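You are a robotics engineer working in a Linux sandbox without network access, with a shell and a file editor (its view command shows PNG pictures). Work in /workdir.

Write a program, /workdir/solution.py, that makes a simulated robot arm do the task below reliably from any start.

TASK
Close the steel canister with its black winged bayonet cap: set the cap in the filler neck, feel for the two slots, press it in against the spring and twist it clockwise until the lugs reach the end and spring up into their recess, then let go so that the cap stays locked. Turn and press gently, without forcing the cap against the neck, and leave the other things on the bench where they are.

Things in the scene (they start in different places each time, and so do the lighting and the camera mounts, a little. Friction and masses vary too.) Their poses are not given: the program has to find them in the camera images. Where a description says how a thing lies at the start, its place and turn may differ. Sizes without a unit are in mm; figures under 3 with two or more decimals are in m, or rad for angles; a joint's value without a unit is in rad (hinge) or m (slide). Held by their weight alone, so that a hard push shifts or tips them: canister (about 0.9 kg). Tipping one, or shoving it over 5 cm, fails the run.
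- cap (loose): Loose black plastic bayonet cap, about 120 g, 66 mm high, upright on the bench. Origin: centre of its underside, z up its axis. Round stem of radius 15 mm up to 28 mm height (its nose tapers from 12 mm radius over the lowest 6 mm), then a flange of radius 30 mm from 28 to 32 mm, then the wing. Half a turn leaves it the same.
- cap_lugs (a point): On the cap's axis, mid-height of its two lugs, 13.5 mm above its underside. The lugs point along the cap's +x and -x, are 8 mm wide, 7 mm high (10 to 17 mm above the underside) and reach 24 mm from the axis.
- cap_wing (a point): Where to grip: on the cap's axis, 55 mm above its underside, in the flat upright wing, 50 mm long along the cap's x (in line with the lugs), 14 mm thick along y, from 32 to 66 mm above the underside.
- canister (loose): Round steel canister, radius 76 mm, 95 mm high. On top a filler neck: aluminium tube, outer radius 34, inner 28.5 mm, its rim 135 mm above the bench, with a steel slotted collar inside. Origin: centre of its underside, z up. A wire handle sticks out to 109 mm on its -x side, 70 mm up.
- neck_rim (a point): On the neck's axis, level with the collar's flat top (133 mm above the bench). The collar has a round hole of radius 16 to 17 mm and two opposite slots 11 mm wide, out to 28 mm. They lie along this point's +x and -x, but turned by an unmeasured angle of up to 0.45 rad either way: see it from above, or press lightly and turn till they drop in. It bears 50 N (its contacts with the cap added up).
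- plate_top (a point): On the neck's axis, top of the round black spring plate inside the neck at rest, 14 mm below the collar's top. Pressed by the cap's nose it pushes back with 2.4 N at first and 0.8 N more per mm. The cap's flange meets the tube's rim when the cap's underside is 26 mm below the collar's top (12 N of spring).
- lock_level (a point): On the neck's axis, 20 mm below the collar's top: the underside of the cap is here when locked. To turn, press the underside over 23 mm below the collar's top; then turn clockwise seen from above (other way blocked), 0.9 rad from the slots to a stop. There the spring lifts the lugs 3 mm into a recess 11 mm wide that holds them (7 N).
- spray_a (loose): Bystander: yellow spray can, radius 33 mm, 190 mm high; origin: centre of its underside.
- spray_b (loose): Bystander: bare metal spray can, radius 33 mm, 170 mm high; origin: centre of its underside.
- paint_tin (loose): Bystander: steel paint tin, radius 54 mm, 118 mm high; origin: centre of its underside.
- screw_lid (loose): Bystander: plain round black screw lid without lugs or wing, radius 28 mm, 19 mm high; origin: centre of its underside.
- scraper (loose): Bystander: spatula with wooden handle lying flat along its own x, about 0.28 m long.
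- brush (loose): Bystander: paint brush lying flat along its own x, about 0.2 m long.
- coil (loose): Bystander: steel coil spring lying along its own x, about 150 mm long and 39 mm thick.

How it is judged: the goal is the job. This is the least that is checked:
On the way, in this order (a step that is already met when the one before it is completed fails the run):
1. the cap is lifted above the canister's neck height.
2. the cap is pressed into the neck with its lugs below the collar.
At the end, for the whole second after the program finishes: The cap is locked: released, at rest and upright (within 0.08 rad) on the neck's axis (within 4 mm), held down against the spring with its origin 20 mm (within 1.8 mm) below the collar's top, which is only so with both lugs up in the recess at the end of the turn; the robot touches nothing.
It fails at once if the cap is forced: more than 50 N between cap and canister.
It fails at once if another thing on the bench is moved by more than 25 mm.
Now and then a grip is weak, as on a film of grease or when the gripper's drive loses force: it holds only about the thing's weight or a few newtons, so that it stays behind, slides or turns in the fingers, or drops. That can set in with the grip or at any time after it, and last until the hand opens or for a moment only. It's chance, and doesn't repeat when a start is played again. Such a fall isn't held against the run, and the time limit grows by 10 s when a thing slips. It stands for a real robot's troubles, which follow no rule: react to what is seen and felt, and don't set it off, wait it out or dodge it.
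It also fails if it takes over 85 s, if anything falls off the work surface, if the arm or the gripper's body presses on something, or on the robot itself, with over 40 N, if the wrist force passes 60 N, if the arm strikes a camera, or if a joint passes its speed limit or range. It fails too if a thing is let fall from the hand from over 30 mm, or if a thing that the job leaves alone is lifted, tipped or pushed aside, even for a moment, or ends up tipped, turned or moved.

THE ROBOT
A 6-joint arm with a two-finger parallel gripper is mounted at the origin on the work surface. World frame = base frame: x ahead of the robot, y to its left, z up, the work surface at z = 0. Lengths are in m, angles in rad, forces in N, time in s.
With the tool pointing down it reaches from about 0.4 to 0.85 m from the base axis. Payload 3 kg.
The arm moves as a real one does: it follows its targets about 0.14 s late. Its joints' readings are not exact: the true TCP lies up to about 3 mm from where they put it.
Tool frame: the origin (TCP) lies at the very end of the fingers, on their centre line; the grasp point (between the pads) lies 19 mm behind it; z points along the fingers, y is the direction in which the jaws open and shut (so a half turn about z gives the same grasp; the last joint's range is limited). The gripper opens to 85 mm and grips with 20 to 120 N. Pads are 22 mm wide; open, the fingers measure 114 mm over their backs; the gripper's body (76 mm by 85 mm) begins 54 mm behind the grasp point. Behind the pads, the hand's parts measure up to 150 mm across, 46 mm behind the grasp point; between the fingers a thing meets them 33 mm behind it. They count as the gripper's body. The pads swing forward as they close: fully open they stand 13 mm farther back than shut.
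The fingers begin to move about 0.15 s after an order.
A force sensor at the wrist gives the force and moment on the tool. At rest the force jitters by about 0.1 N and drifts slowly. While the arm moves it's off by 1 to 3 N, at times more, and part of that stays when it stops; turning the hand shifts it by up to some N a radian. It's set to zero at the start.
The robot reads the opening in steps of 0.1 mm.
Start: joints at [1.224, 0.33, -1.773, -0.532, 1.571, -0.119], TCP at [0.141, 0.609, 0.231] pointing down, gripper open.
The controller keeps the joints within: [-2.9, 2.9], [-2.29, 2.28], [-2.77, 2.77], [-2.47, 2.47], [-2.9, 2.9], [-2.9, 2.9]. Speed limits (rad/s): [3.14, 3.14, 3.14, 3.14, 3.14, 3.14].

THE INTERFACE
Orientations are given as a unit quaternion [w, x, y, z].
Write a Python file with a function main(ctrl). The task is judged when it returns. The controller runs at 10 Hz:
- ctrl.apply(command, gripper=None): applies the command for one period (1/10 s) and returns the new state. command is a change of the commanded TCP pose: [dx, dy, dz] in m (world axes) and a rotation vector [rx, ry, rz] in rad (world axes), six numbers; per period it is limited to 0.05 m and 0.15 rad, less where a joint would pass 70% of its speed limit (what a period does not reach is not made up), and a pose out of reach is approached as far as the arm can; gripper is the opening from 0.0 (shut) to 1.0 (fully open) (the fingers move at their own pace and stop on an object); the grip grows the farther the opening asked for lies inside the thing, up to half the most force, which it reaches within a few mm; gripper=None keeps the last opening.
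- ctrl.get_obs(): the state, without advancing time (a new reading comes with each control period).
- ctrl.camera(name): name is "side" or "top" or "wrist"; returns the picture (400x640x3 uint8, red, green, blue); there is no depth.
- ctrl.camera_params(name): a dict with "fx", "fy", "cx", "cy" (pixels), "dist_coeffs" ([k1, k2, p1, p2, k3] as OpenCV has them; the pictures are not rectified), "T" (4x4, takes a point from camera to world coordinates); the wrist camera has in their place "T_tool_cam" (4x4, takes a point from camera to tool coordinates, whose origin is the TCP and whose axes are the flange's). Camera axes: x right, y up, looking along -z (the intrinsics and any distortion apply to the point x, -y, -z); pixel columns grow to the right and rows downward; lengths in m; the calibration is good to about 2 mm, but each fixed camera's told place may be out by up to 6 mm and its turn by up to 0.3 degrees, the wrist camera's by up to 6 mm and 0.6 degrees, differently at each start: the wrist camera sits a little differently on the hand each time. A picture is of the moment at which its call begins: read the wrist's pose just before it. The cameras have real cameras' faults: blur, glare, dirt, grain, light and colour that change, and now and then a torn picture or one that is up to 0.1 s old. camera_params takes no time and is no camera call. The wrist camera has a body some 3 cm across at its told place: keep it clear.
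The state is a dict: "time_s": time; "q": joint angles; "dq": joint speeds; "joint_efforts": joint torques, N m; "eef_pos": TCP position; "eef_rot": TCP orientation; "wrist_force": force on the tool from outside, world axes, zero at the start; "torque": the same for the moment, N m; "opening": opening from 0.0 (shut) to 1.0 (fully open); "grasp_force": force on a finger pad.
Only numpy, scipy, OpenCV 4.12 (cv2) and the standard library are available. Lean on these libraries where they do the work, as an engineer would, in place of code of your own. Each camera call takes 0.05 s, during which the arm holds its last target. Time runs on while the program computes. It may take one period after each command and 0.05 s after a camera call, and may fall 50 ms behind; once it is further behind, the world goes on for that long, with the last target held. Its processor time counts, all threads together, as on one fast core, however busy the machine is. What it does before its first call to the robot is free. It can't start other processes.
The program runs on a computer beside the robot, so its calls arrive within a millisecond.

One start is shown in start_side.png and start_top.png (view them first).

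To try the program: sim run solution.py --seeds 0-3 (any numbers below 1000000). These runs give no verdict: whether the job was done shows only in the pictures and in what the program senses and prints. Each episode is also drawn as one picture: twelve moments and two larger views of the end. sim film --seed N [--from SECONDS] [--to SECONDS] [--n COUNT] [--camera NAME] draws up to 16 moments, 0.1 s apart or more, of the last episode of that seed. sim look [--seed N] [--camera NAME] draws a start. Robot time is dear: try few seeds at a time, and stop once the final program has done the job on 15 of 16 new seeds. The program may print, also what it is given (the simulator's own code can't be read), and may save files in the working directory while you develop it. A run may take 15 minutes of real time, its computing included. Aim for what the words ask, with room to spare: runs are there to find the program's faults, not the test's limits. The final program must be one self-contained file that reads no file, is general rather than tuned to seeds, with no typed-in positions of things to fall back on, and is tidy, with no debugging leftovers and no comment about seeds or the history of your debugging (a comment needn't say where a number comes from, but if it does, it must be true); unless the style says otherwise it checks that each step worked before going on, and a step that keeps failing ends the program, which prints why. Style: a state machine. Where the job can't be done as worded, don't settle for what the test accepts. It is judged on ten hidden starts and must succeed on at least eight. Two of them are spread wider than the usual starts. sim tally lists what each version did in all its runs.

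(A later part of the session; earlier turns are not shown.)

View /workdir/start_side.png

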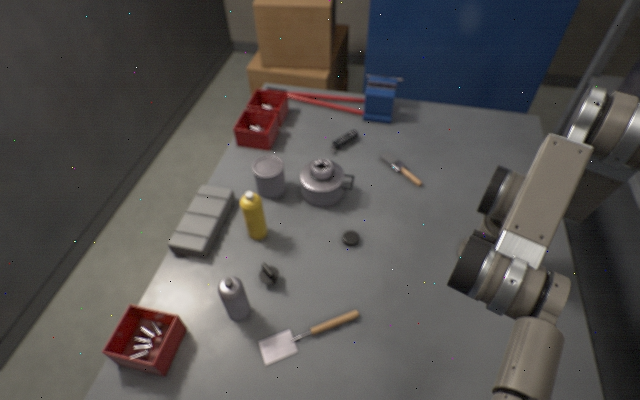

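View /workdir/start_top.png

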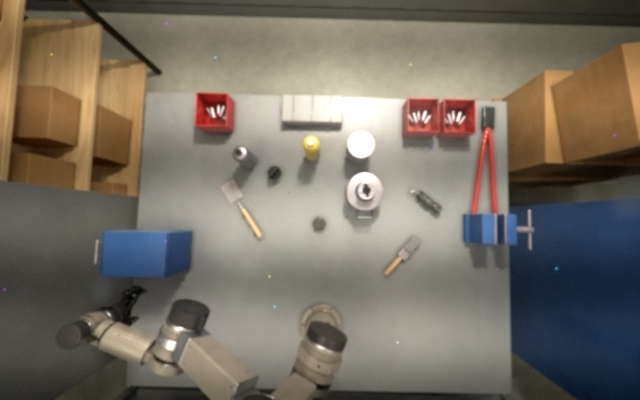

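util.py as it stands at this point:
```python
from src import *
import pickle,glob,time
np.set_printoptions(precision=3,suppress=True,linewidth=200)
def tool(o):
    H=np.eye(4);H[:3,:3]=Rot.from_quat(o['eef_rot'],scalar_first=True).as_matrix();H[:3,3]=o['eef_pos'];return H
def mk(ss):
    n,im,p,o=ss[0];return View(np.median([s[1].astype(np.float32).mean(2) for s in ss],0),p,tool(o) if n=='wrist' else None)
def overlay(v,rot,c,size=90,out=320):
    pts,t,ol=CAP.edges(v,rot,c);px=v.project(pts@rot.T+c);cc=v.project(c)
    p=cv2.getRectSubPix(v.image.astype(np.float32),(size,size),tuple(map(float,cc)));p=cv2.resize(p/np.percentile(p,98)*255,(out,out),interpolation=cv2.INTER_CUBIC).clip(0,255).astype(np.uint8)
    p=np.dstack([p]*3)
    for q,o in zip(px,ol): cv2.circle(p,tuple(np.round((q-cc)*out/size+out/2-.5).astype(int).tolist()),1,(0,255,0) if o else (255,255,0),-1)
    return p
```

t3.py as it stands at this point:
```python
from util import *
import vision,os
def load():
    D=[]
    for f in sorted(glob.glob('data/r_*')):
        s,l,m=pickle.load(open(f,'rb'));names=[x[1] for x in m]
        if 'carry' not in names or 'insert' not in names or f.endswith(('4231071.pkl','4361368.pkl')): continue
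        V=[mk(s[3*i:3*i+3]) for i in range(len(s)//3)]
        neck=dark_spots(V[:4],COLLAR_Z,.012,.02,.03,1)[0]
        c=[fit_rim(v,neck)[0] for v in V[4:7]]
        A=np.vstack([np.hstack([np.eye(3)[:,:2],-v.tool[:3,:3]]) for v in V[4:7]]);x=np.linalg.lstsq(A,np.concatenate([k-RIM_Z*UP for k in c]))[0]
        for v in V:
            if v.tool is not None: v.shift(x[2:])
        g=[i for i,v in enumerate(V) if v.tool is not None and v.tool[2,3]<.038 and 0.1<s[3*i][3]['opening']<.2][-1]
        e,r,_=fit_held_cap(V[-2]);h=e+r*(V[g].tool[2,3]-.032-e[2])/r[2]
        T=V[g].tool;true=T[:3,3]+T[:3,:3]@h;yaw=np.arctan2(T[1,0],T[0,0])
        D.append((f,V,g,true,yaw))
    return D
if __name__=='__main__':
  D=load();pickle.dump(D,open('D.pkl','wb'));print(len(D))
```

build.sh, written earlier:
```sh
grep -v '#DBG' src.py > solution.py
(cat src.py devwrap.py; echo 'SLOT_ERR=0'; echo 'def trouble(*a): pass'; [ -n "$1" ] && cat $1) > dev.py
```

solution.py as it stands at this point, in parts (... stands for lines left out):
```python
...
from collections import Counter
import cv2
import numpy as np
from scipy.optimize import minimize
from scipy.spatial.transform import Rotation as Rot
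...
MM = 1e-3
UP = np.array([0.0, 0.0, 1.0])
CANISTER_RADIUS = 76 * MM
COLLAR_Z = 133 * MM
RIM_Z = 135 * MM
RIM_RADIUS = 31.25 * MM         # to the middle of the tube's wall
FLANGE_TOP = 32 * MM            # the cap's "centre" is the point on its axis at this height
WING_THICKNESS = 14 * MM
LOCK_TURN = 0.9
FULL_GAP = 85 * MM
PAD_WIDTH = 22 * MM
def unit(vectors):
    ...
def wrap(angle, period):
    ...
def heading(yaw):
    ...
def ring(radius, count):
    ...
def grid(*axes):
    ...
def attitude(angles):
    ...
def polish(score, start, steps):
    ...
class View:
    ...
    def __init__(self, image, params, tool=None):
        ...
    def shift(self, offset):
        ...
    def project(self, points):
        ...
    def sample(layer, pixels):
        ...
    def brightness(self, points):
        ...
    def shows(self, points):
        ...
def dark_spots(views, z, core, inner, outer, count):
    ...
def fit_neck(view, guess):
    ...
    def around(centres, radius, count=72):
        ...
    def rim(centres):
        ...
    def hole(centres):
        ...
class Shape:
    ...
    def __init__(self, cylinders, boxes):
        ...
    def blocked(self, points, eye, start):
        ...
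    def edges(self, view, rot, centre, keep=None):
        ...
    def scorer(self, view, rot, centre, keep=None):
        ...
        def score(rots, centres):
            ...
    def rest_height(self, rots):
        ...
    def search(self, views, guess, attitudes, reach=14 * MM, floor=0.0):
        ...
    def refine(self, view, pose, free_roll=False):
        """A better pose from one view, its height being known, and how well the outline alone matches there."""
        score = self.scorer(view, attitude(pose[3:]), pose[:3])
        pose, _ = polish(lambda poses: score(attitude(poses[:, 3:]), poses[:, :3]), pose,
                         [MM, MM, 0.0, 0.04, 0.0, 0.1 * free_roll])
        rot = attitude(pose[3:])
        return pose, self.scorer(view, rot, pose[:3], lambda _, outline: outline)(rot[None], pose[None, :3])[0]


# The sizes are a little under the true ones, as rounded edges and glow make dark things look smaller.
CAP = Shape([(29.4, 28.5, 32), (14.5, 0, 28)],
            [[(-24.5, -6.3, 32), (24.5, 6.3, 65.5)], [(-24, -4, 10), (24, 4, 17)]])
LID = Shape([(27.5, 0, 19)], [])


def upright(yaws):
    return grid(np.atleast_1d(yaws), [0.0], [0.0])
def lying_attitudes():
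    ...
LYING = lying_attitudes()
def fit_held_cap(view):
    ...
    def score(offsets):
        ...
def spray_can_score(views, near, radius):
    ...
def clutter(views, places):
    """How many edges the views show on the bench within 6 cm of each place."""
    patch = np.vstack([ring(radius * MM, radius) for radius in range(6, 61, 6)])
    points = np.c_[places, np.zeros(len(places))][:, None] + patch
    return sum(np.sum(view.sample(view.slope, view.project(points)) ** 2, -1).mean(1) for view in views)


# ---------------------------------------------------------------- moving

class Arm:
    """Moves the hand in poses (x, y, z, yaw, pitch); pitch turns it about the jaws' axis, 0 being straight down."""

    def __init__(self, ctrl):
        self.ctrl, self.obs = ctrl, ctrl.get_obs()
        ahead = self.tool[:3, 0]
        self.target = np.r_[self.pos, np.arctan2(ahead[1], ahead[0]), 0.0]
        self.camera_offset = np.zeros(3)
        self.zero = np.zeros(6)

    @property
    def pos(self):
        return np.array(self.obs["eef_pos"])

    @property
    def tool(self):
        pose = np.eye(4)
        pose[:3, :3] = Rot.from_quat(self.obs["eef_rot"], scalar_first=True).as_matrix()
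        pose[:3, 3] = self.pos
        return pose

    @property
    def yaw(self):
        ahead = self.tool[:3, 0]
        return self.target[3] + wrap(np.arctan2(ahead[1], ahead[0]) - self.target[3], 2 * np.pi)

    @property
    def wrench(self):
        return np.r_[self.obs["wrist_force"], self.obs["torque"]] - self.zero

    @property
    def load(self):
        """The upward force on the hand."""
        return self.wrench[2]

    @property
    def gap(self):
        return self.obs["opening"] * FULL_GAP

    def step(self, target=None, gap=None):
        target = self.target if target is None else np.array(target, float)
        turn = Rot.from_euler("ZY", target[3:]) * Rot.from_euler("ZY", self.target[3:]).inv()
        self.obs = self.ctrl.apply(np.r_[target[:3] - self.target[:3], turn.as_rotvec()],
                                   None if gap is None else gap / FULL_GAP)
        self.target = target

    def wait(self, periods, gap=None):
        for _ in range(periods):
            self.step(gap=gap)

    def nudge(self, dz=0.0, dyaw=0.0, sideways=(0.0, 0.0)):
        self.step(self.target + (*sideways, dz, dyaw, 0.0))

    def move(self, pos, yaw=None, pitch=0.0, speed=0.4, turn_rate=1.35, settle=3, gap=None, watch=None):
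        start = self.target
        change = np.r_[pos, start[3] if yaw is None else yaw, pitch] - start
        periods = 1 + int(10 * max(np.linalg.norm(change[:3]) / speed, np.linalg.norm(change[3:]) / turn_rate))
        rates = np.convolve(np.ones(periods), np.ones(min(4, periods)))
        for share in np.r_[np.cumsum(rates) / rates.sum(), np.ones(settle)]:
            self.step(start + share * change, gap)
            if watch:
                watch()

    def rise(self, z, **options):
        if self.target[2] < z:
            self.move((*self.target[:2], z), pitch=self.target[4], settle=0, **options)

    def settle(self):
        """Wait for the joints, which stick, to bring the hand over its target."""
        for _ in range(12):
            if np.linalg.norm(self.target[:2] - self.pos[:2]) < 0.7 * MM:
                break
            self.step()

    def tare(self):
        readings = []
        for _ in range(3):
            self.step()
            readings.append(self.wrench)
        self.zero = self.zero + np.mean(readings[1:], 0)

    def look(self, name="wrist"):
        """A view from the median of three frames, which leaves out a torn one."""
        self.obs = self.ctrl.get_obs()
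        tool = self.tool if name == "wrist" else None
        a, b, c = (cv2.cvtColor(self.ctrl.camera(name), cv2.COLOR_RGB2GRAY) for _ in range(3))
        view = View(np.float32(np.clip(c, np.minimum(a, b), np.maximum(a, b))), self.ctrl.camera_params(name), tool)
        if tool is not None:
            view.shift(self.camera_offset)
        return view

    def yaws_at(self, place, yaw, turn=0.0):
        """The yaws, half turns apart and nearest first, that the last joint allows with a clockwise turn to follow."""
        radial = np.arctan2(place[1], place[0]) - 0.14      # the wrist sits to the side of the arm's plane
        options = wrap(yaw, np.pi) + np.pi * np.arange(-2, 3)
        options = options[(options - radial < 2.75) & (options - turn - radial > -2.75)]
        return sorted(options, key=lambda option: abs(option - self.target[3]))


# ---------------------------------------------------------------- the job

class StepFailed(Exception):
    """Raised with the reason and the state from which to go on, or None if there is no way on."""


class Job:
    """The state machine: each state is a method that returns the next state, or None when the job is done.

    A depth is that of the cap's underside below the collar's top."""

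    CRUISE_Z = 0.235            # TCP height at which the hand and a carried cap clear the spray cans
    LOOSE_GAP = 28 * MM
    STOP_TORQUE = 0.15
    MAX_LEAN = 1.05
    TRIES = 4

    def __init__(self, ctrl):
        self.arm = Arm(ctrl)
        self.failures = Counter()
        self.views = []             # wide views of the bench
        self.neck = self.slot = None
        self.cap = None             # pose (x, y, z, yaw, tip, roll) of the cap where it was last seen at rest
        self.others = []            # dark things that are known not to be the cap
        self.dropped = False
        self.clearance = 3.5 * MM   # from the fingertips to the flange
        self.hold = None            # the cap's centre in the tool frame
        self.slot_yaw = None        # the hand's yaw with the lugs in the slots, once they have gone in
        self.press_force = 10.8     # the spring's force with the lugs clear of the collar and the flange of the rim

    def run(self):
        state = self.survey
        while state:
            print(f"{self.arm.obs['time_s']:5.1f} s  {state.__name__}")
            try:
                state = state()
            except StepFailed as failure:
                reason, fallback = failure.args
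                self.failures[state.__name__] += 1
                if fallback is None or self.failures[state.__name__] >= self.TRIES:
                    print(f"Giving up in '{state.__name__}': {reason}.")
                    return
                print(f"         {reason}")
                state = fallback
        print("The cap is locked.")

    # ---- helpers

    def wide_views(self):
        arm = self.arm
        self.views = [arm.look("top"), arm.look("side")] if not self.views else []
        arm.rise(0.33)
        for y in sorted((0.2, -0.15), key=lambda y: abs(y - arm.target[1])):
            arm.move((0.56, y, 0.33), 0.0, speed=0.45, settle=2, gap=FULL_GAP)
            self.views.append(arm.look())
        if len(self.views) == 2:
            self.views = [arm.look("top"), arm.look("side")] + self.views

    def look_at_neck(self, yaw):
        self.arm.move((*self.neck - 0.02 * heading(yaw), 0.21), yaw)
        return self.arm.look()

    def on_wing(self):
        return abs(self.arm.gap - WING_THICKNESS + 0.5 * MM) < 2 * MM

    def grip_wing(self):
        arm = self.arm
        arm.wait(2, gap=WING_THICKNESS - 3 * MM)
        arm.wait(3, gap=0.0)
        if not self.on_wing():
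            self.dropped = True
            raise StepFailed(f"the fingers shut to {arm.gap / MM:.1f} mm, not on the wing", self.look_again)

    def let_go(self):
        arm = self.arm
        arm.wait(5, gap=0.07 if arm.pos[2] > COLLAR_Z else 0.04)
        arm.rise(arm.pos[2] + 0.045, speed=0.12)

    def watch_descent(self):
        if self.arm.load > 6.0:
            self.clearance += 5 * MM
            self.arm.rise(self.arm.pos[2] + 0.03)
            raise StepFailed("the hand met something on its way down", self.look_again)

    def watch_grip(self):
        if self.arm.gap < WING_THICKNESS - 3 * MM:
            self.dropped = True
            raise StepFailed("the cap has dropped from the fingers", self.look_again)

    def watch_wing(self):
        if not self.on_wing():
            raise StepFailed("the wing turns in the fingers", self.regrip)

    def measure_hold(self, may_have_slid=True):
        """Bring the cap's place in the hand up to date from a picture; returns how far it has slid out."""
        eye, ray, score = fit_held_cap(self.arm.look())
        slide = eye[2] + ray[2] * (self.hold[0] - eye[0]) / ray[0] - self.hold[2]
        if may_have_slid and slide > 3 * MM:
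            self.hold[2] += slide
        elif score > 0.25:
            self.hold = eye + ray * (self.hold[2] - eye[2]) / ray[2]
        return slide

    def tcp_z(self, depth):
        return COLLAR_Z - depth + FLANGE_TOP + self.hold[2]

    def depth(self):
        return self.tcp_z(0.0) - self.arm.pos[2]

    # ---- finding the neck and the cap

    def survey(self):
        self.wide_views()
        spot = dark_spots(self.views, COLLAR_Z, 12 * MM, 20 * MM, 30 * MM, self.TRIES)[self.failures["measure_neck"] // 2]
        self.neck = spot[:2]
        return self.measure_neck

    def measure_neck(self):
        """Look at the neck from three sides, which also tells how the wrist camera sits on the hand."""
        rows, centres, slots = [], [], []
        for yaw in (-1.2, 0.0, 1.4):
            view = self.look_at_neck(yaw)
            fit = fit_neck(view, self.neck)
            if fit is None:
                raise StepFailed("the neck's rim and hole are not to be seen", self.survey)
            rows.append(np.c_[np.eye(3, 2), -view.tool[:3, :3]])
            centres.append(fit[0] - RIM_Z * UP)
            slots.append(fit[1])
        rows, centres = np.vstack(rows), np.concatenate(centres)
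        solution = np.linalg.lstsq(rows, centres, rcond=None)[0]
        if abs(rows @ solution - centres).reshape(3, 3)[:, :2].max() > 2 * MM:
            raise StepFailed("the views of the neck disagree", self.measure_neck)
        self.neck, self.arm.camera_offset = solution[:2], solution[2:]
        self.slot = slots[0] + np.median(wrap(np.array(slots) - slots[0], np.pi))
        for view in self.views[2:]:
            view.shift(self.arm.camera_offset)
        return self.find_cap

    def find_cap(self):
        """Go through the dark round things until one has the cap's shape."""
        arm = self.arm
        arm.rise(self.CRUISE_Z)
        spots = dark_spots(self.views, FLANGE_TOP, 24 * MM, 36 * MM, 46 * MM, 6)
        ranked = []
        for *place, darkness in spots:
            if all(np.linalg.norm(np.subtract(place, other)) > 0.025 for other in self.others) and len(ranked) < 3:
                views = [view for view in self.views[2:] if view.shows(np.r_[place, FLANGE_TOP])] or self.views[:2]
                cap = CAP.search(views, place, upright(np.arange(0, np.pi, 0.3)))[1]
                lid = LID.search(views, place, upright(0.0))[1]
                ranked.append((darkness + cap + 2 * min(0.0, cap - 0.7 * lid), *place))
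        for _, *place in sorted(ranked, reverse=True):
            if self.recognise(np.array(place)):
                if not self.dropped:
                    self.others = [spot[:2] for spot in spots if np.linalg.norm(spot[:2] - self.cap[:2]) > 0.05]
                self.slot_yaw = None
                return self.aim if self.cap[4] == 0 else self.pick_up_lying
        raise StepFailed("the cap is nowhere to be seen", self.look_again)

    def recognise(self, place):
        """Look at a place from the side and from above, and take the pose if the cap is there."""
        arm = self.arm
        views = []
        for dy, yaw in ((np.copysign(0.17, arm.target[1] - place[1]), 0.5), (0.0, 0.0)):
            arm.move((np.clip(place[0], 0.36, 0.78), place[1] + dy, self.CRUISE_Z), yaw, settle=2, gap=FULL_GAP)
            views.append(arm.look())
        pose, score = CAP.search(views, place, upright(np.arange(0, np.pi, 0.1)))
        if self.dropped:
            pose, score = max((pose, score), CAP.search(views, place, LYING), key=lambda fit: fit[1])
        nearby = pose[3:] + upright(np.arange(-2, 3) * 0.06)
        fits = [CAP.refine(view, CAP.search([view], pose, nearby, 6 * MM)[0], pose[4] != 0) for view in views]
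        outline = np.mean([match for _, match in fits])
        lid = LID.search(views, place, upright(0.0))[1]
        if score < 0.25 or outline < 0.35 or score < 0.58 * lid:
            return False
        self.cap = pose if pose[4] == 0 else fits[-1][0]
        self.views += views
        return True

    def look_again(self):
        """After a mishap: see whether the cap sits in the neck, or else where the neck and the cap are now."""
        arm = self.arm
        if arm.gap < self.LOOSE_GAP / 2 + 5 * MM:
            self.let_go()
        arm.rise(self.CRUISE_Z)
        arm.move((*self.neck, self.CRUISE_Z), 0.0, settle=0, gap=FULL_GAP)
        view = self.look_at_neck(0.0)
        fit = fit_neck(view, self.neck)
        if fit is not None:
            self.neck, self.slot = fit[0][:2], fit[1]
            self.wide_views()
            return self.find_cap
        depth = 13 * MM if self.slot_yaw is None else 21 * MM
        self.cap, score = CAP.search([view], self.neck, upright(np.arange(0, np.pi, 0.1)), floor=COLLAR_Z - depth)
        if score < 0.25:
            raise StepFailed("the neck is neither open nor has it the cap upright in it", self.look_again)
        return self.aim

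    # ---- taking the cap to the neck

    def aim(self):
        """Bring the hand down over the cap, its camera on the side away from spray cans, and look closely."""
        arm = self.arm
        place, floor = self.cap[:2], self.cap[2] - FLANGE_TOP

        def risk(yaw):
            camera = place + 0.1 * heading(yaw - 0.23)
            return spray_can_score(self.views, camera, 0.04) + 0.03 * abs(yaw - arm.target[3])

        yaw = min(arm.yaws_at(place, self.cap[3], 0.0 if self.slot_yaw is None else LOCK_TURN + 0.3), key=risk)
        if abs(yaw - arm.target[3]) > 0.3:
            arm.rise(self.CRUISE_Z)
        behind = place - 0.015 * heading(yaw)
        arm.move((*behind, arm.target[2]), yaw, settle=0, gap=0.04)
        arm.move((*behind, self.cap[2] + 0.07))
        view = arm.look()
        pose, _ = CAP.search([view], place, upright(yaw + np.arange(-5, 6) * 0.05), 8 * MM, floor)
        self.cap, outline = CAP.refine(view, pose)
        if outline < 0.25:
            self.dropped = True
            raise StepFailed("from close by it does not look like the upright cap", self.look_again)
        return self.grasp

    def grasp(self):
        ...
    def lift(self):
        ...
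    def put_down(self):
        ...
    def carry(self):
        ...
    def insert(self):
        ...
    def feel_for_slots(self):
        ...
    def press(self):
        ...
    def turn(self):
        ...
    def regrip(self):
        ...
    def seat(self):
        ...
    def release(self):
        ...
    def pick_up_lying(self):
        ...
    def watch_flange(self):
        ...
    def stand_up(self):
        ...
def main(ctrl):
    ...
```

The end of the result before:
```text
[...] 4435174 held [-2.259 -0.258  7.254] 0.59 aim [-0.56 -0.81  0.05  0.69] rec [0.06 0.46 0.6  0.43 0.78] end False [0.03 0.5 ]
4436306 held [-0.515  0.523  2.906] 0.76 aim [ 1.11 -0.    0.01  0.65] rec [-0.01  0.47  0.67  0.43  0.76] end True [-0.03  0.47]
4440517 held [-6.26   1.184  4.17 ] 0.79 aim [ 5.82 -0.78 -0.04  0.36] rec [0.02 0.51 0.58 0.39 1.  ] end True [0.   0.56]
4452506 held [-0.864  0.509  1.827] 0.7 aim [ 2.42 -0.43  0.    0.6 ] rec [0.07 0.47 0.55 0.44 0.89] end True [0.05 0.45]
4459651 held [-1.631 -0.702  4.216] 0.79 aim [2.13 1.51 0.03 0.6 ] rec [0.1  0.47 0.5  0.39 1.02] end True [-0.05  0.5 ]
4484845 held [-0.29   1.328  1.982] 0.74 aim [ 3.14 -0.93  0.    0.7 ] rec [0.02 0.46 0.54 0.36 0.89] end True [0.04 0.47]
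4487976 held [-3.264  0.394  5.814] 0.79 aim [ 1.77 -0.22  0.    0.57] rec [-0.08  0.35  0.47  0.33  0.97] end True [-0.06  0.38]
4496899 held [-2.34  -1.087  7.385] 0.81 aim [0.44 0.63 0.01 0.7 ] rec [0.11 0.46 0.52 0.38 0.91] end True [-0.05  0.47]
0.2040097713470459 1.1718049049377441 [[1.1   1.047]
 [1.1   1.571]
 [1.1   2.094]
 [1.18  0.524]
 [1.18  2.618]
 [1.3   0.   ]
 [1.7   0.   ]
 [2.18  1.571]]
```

```bash
cd /workdir; sed -i 's/(29.4, 28.5, 32)/(29.4, 30, 32)/' src.py; cat > t7.py <<'E'
from util import *
import t3,src
L=[]
src.print=lambda *a:L.append((a[2],a[3][0]))
t3.fit_rim=lambda v,g:fit_neck(v,g)
D=t3.load();a=np.array(L);print('open',np.sort(a[:,0])[:4],np.sort(a[:,1])[:4]);H=[]
L.clear();r=[]
for f,V,g,true,yaw in D:
    neck=dark_spots(V[:4],COLLAR_Z,.012,.02,.03,1)[0];fit_neck(V[-1],neck)
    e,ra,sc=fit_held_cap(V[-2]);H.append([(e+ra*(.004-e[2])/ra[2])[0]*1e3,(e+ra)[2]*1e3])
    if f[7:14] in('4216310','4220437','4084740'):
        pp,s1=CAP.search(V[7:9],true,upright(np.arange(0,np.pi,.1)))
        r.append(np.hstack([overlay(v,attitude(q[3:]),q[:3]) for v in V[7:10] for q in (CAP.search([v],pp,pp[3:]+upright(np.arange(-2,3)*.06),.006)[0],)]+[overlay(v,attitude([0,0,0]),true+[0,0,0],120)*0+cv2.cvtColor(cv2.resize(cv2.normalize(cv2.getRectSubPix(v.image,(100,100),tuple(map(float,v.project(true)))),None,0,255,32,0),(320,320)),8) for v in V[7:9]]))
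print('capped',np.array(L).round(2).T,np.mean(H,0),np.median(H,0));cv2.imwrite('m.png',np.vstack(r))
E
python3 t7.py
```

View /workdir/m.png

```text
open [0.37 0.42 0.42 0.43] [0.419 0.524 0.578 0.637]
capped [[0.04 0.07 0.06 0.05 0.19 0.09 0.07 0.15 0.15 0.11 0.5  0.22 0.08 0.07 0.12 0.08 0.12 0.17]
 [0.47 0.32 0.5  0.59 0.26 0.26 0.38 0.41 0.13 0.26 0.33 0.29 0.48 0.33 0.43 0.37 0.16 0.32]] [-1.236  4.632] [-0.697  5.155]
```

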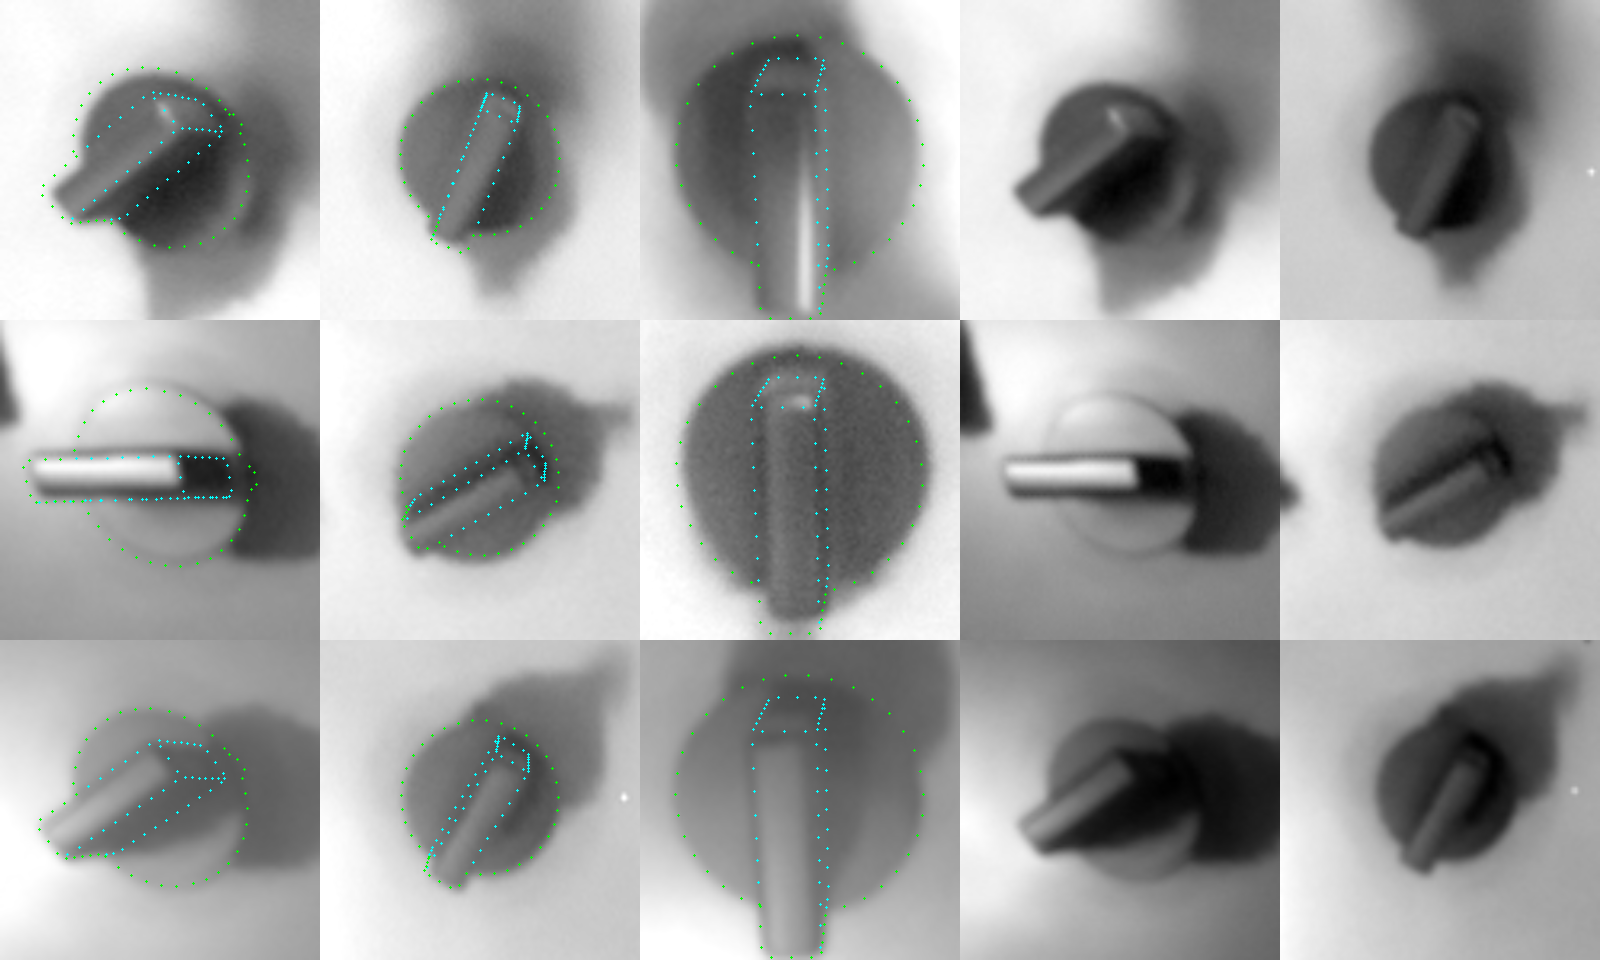

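```bash
cd /workdir; python3 - <<'E'
s=open('/workdir/src.py').read()
s=s.replace("(-24.5, -6.3, 32), (24.5, 6.3, 65.5)","(-24, -6, 32), (24, 6, 65)")
s=s.replace("outline = np.mean([match for _, match in fits])","outline = max(match for _, match in fits)      # glare can hide the outline in one view")
s=s.replace("score < 0.25 or outline < 0.35 or","score < 0.25 or outline < 0.4 or")
s=s.replace('''        pose, _ = CAP.search([view], place, upright(yaw + np.arange(-5, 6) * 0.05), 8 * MM, floor)
        self.cap, outline = CAP.refine(view, pose)
        print('aim', self.cap, outline) #DBG
        if outline < 0.25:''','''        pose, score = CAP.search([view], place, upright(yaw + np.arange(-6, 7) * 0.05), 8 * MM, floor)
        self.cap, _ = CAP.refine(view, pose)
        print('aim', self.cap, score, _) #DBG
        if score < 0.2:''')
s=s.replace('''        if not self.on_wing():
            self.dropped = True
            raise StepFailed(f"the fingers''','''        if not self.on_wing():
            if arm.gap < 3 * MM and not self.dropped:
                self.others = [self.cap[:2]]
            raise StepFailed(f"the fingers''')
a=s.index("        fit = fit_neck(view, self.neck)\n        if fit is not None:");b=s.index("    # ---- taking the cap")
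s=s[:a]+'''        fit = fit_neck(view, self.neck)
        depth = 13 * MM if self.slot_yaw is None else 21 * MM
        pose, score = CAP.search([view], self.neck, upright(np.arange(0, np.pi, 0.1)), floor=COLLAR_Z - depth)
        print('cap', pose, score) #DBG
        if score > (0.25 if fit is None else 0.35):
            self.cap = pose
            return self.aim
        if fit is None:
            raise StepFailed("the neck is not open, nor is the cap upright in it", self.look_again)
        self.neck, self.slot = fit[0][:2], fit[1]
        self.wide_views()
        return self.find_cap

'''+s[b:]
s=s.replace('''        arm = self.arm
        self.views = [arm.look("top"), arm.look("side")] if not self.views else []
        arm.rise(0.33)
''','''        arm = self.arm
        self.views = [arm.look("top"), arm.look("side")]
        arm.rise(0.33)
''').replace('''        if len(self.views) == 2:
            self.views = [arm.look("top"), arm.look("side")] + self.views
''','')
open('/workdir/src.py','w').write(s)
E
cat > t8.py <<'E'
from util import *
import t3,src
src.print=lambda *a:None
t3.fit_rim=lambda v,g:fit_neck(v,g)
D=t3.load();A=[]
for f,V,g,true,yaw in D:
    neck=dark_spots(V[:4],COLLAR_Z,.012,.02,.03,1)[0]
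    A.append([CAP.search([v],neck,upright(np.arange(0,np.pi,.1)),floor=.12)[1] for v in (V[5],V[-1])]+[CAP.search([V[g-1]],true,upright(yaw+np.arange(-6,7)*.05),.008)[1]])
print(np.sort(A,0).T.round(2))
E
python3 t8.py
cat > x1.py <<'E'
SLOT_ERR=0.3
E
cat > x2.py <<'E'
_done=[]
def trouble(job,where,v=None):
    a=job.arm
    if where=='carry' and not _done:
        _done.append(1)
        a.move((*(a.pos[:2]*.75+job.neck*.25),.235),settle=0);a.wait(4,gap=.03);a.wait(4,gap=0)
E
sh build.sh x1.py; sim run dev.py --seeds 12 > o.txt; sh build.sh x2.py; sim run dev.py --seeds 22 >> o.txt; cut -c1-200 o.txt
```

```text
[[0.06 0.08 0.09 0.1  0.11 0.11 0.14 0.14 0.16 0.17 0.19 0.2  0.21 0.21 0.22 0.24 0.24 0.27]
 [0.3  0.32 0.33 0.39 0.4  0.41 0.41 0.43 0.43 0.43 0.45 0.49 0.49 0.49 0.52 0.54 0.55 0.56]
 [0.34 0.35 0.35 0.38 0.39 0.39 0.44 0.45 0.46 0.46 0.47 0.47 0.48 0.5  0.51 0.52 0.52 0.54]]
seed 12: ran (50.03 s, 0.33 s of it while the program computed)
  peaks (forces smoothed over 0.04 s; joint_speed as a share of its limit): {'wrist_N': 25.92, 'joint_speed': 0.59}
  printed:
      0.0 s  survey
    neck [ 0.544  -0.124   0.7989]
      4.2 s  measure_neck
    rim [ 0.5424 -0.1286  0.1373] 0.82 [0.9031]
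    rim [ 0.5423 -0.1245  0.1367] 0.75 [0.9075]
    rim [ 0.5389 -0.1252  0.1364] 0.79 [0.9064]
    calib [ 0.5402 -0.1271 -0.002   0.0019  0.0018]
      9.4 s  find_cap
    rank [ 1.1594  0.42    0.136   0.8622  0.604  -0.384   0.6479  0.58   -0.44  ]
    cap [0.42  0.122 0.032 2.2   0.    0.   ] [0.4658 0.7031 0.5692]
     12.0 s  aim
    aim [0.4221 0.1255 0.032  2.1355 0.     0.    ] 0.39285868 0.5094387
     15.3 s  grasp
    pre [-0.0004  0.0003  0.0039]
    hold [0.0003 0.0019 0.0039] 1.3 0.54 59
     18.3 s  lift
    hold [0.     0.0014 0.0039] -0.5 0.51 59
     19.0 s  carry
    hold [-0.0029  0.0005  0.0039] -5.1 0.81 59
     23.7 s  insert
    in 0.010395383144041204 [-5.7885  2.3229 16.2913  0.501   1.3671  0.0075]
             the lugs rest on the collar
     26.1 s  feel_for_slots
    feel 7.8070297100384245 0.010263675270609784
     38.3 s  insert
    in 0.018677450774159193 [-2.9613  1.3575  5.9884  0.2577  0.7405 -0.0048]
     39.5 s  press
    pressed 0.024923524205175157 [-5.2721  2.0726 10.8291  0.442   1.224   0.008 ]
     40.8 s  turn
    turned 0.9841854169681572 0.024994032780253722 [-2.3419 -0.12    9.9153  0.0638  0.6288  0.174 ]
     44.2 s  seat
    seat 0.0037146754608641253 0.08435998707039416 [-2.2262 -1.0589  8.6908 -0.2122  0.3585 -0.1749]
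     46.9 s  release
    end [0.002 0.002] 0.9247870638642244 0.0 0.54282916
    The cap is locked.
    log 4312657
seed 12 drawn, picture: /workdir/pics/film_36_12.png
1 run
seed 22: stopped at 85.66 s: the program stopped with an error, or used up its computing time (85.66 s, 5.01 s of it while the program computed)
  peaks (forces smoothed over 0.04 s; joint_speed as a share of its limit): {'wrist_N': 8.15, 'joint_speed': 0.54}
  printed:
    Traceback (most recent call last):
      File "/workdir/dev.py", line 908, in main
        _pk.dump((_shots,_log,_marks),open(f'data/r_{k}.pkl','wb'));print('log',k)
        ~~~~~~~~^^^^^^^^^^^^^^^^^^^^^^^^^^^^^^^^^^^^^^^^^^^^^^^^^^^
    OSError: [Errno 27] File too large
      0.0 s  survey
    neck [ 0.612  -0.156   0.7914]
      4.2 s  measure_neck
    rim [ 0.6134 -0.1557  0.131 ] 0.72 [0.8833]
    rim [ 0.6116 -0.1563  0.1305] 0.71 [0.8607]
    rim [ 0.6135 -0.1587  0.1315] 0.72 [0.8403]
    calib [ 0.6137 -0.157   0.0017  0.0003 -0.004 ]
      9.4 s  find_cap
    rank [ 1.2672  0.572   0.14    0.46    0.408  -0.016   0.7227  0.584  -0.428 ]
    cap [0.577 0.143 0.032 0.5   0.    0.   ] [0.4757 0.5512 0.5127]
     12.1 s  aim
    aim [ 0.5782  0.147   0.032  -2.725   0.      0.    ] 0.36344746 0.27172625
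     15.7 s  grasp
    pre [-0.0002 -0.0002  0.0039]
    hold [0.0001 0.0017 0.0039] 0.4 0.47 59
     18.5 s  lift
    hold [0.0003 0.0017 0.0039] 0.4 0.56 59
     19.2 s  carry
             the cap has dropped from the fingers
     21.4 s  look_again
    rim [ 0.6136 -0.1574  0.1357] 0.7 [0.8568]
    cap [ 0.6277 -0.163   0.152   1.8     0.      0.    ] 0.120558046
     28.2 s  find_cap
    rank [ 1.0286  0.62   -0.04    0.4543  0.724  -0.156 ]
    cap [ 0.626  -0.036   0.0241  5.0265  2.18    1.5708] [0.5802 0.6875 0.5318]
     30.6 s  pick_up_lying
    lying [ 0.6262 -0.0363  0.0247  5.0172  2.18    1.5319] 0.39089727
    flange 0.056429449648711945 62.272056341171265 [ 0.4276 -0.8993  6.2601 -0.1476 -0.0694 -0.035 ]
     36.8 s  stand_up
    stand [0.48 0.08] 1.0 1.05 0.02734970145003758
    down [ 0.0004  0.0002 -0.0007] [-0.1377  0.4078  3.5868 -0.4871 -0.0646 -0.0227]
    cap [0.48   0.08   0.0241 4.7124 2.18   1.5708] [0.4252 0.498  0.5357]
             the cap still lies on its side
     47.7 s  pick_up_lying
    lying [0.483  0.0841 0.029  4.8282 2.18   1.2728] 0.15673633
             from close by it does not look like the fallen cap
     51.1 s  look_again
    rim [ 0.6137 -0.1567  0.1357] 0.7 [0.8583]
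    cap [ 0.6276 -0.1614  0.152   1.9     0.      0.    ] 0.1440102
     56.8 s  find_cap
    rank [ 0.9293  0.476   0.08    0.4735  0.724  -0.156 ]
    cap [0.479  0.081  0.0241 4.7124 2.18   1.5708] [0.4085 0.5213 0.5206]
     59.1 s  pick_up_lying
    lying [0.482  0.0696 0.0279 4.8115 2.18   1.3087] 0.14356183
             from close by it does not look like the fallen cap
     62.5 s  look_again
    rim [ 0.6136 -0.1567  0.1356] 0.7 [0.8681]
    cap [ 0.6277 -0.1607  0.152   1.9     0.      0.    ] 0.1283394
     68.2 s  find_cap
    rank [ 0.942   0.476   0.08    0.4652  0.724  -0.156 ]
    cap [0.481  0.081  0.0241 4.7124 2.18   1.5708] [0.4224 0.5361 0.5089]
     70.6 s  pick_up_lying
    lying [0.483  0.0862 0.0284 4.8321 2.18   1.5231] 0.10673752
             from close by it does not look like the fallen cap
     74.0 s  look_again
    rim [ 0.6137 -0.1566  0.1356] 0.69 [0.8605]
    cap [ 0.6276 -0.1687  0.152   1.9     0.      0.    ] 0.12677978
     79.7 s  find_cap
    rank [ 0.8937  0.476   0.08    0.4587  0.724  -0.156 ]
    cap [0.479  0.081  0.0241 4.7124 2.18   1.5708] [0.4262 0.5281 0.5201]
     82.1 s  pick_up_lying
    lying [0.4802 0.0833 0.0274 4.9693 2.18   1.6432] 0.14996432
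    Giving up in 'pick_up_lying': from close by it does not look like the fallen cap.
seed 22 drawn, picture: /workdir/pics/film_37_22.png
1 run
```

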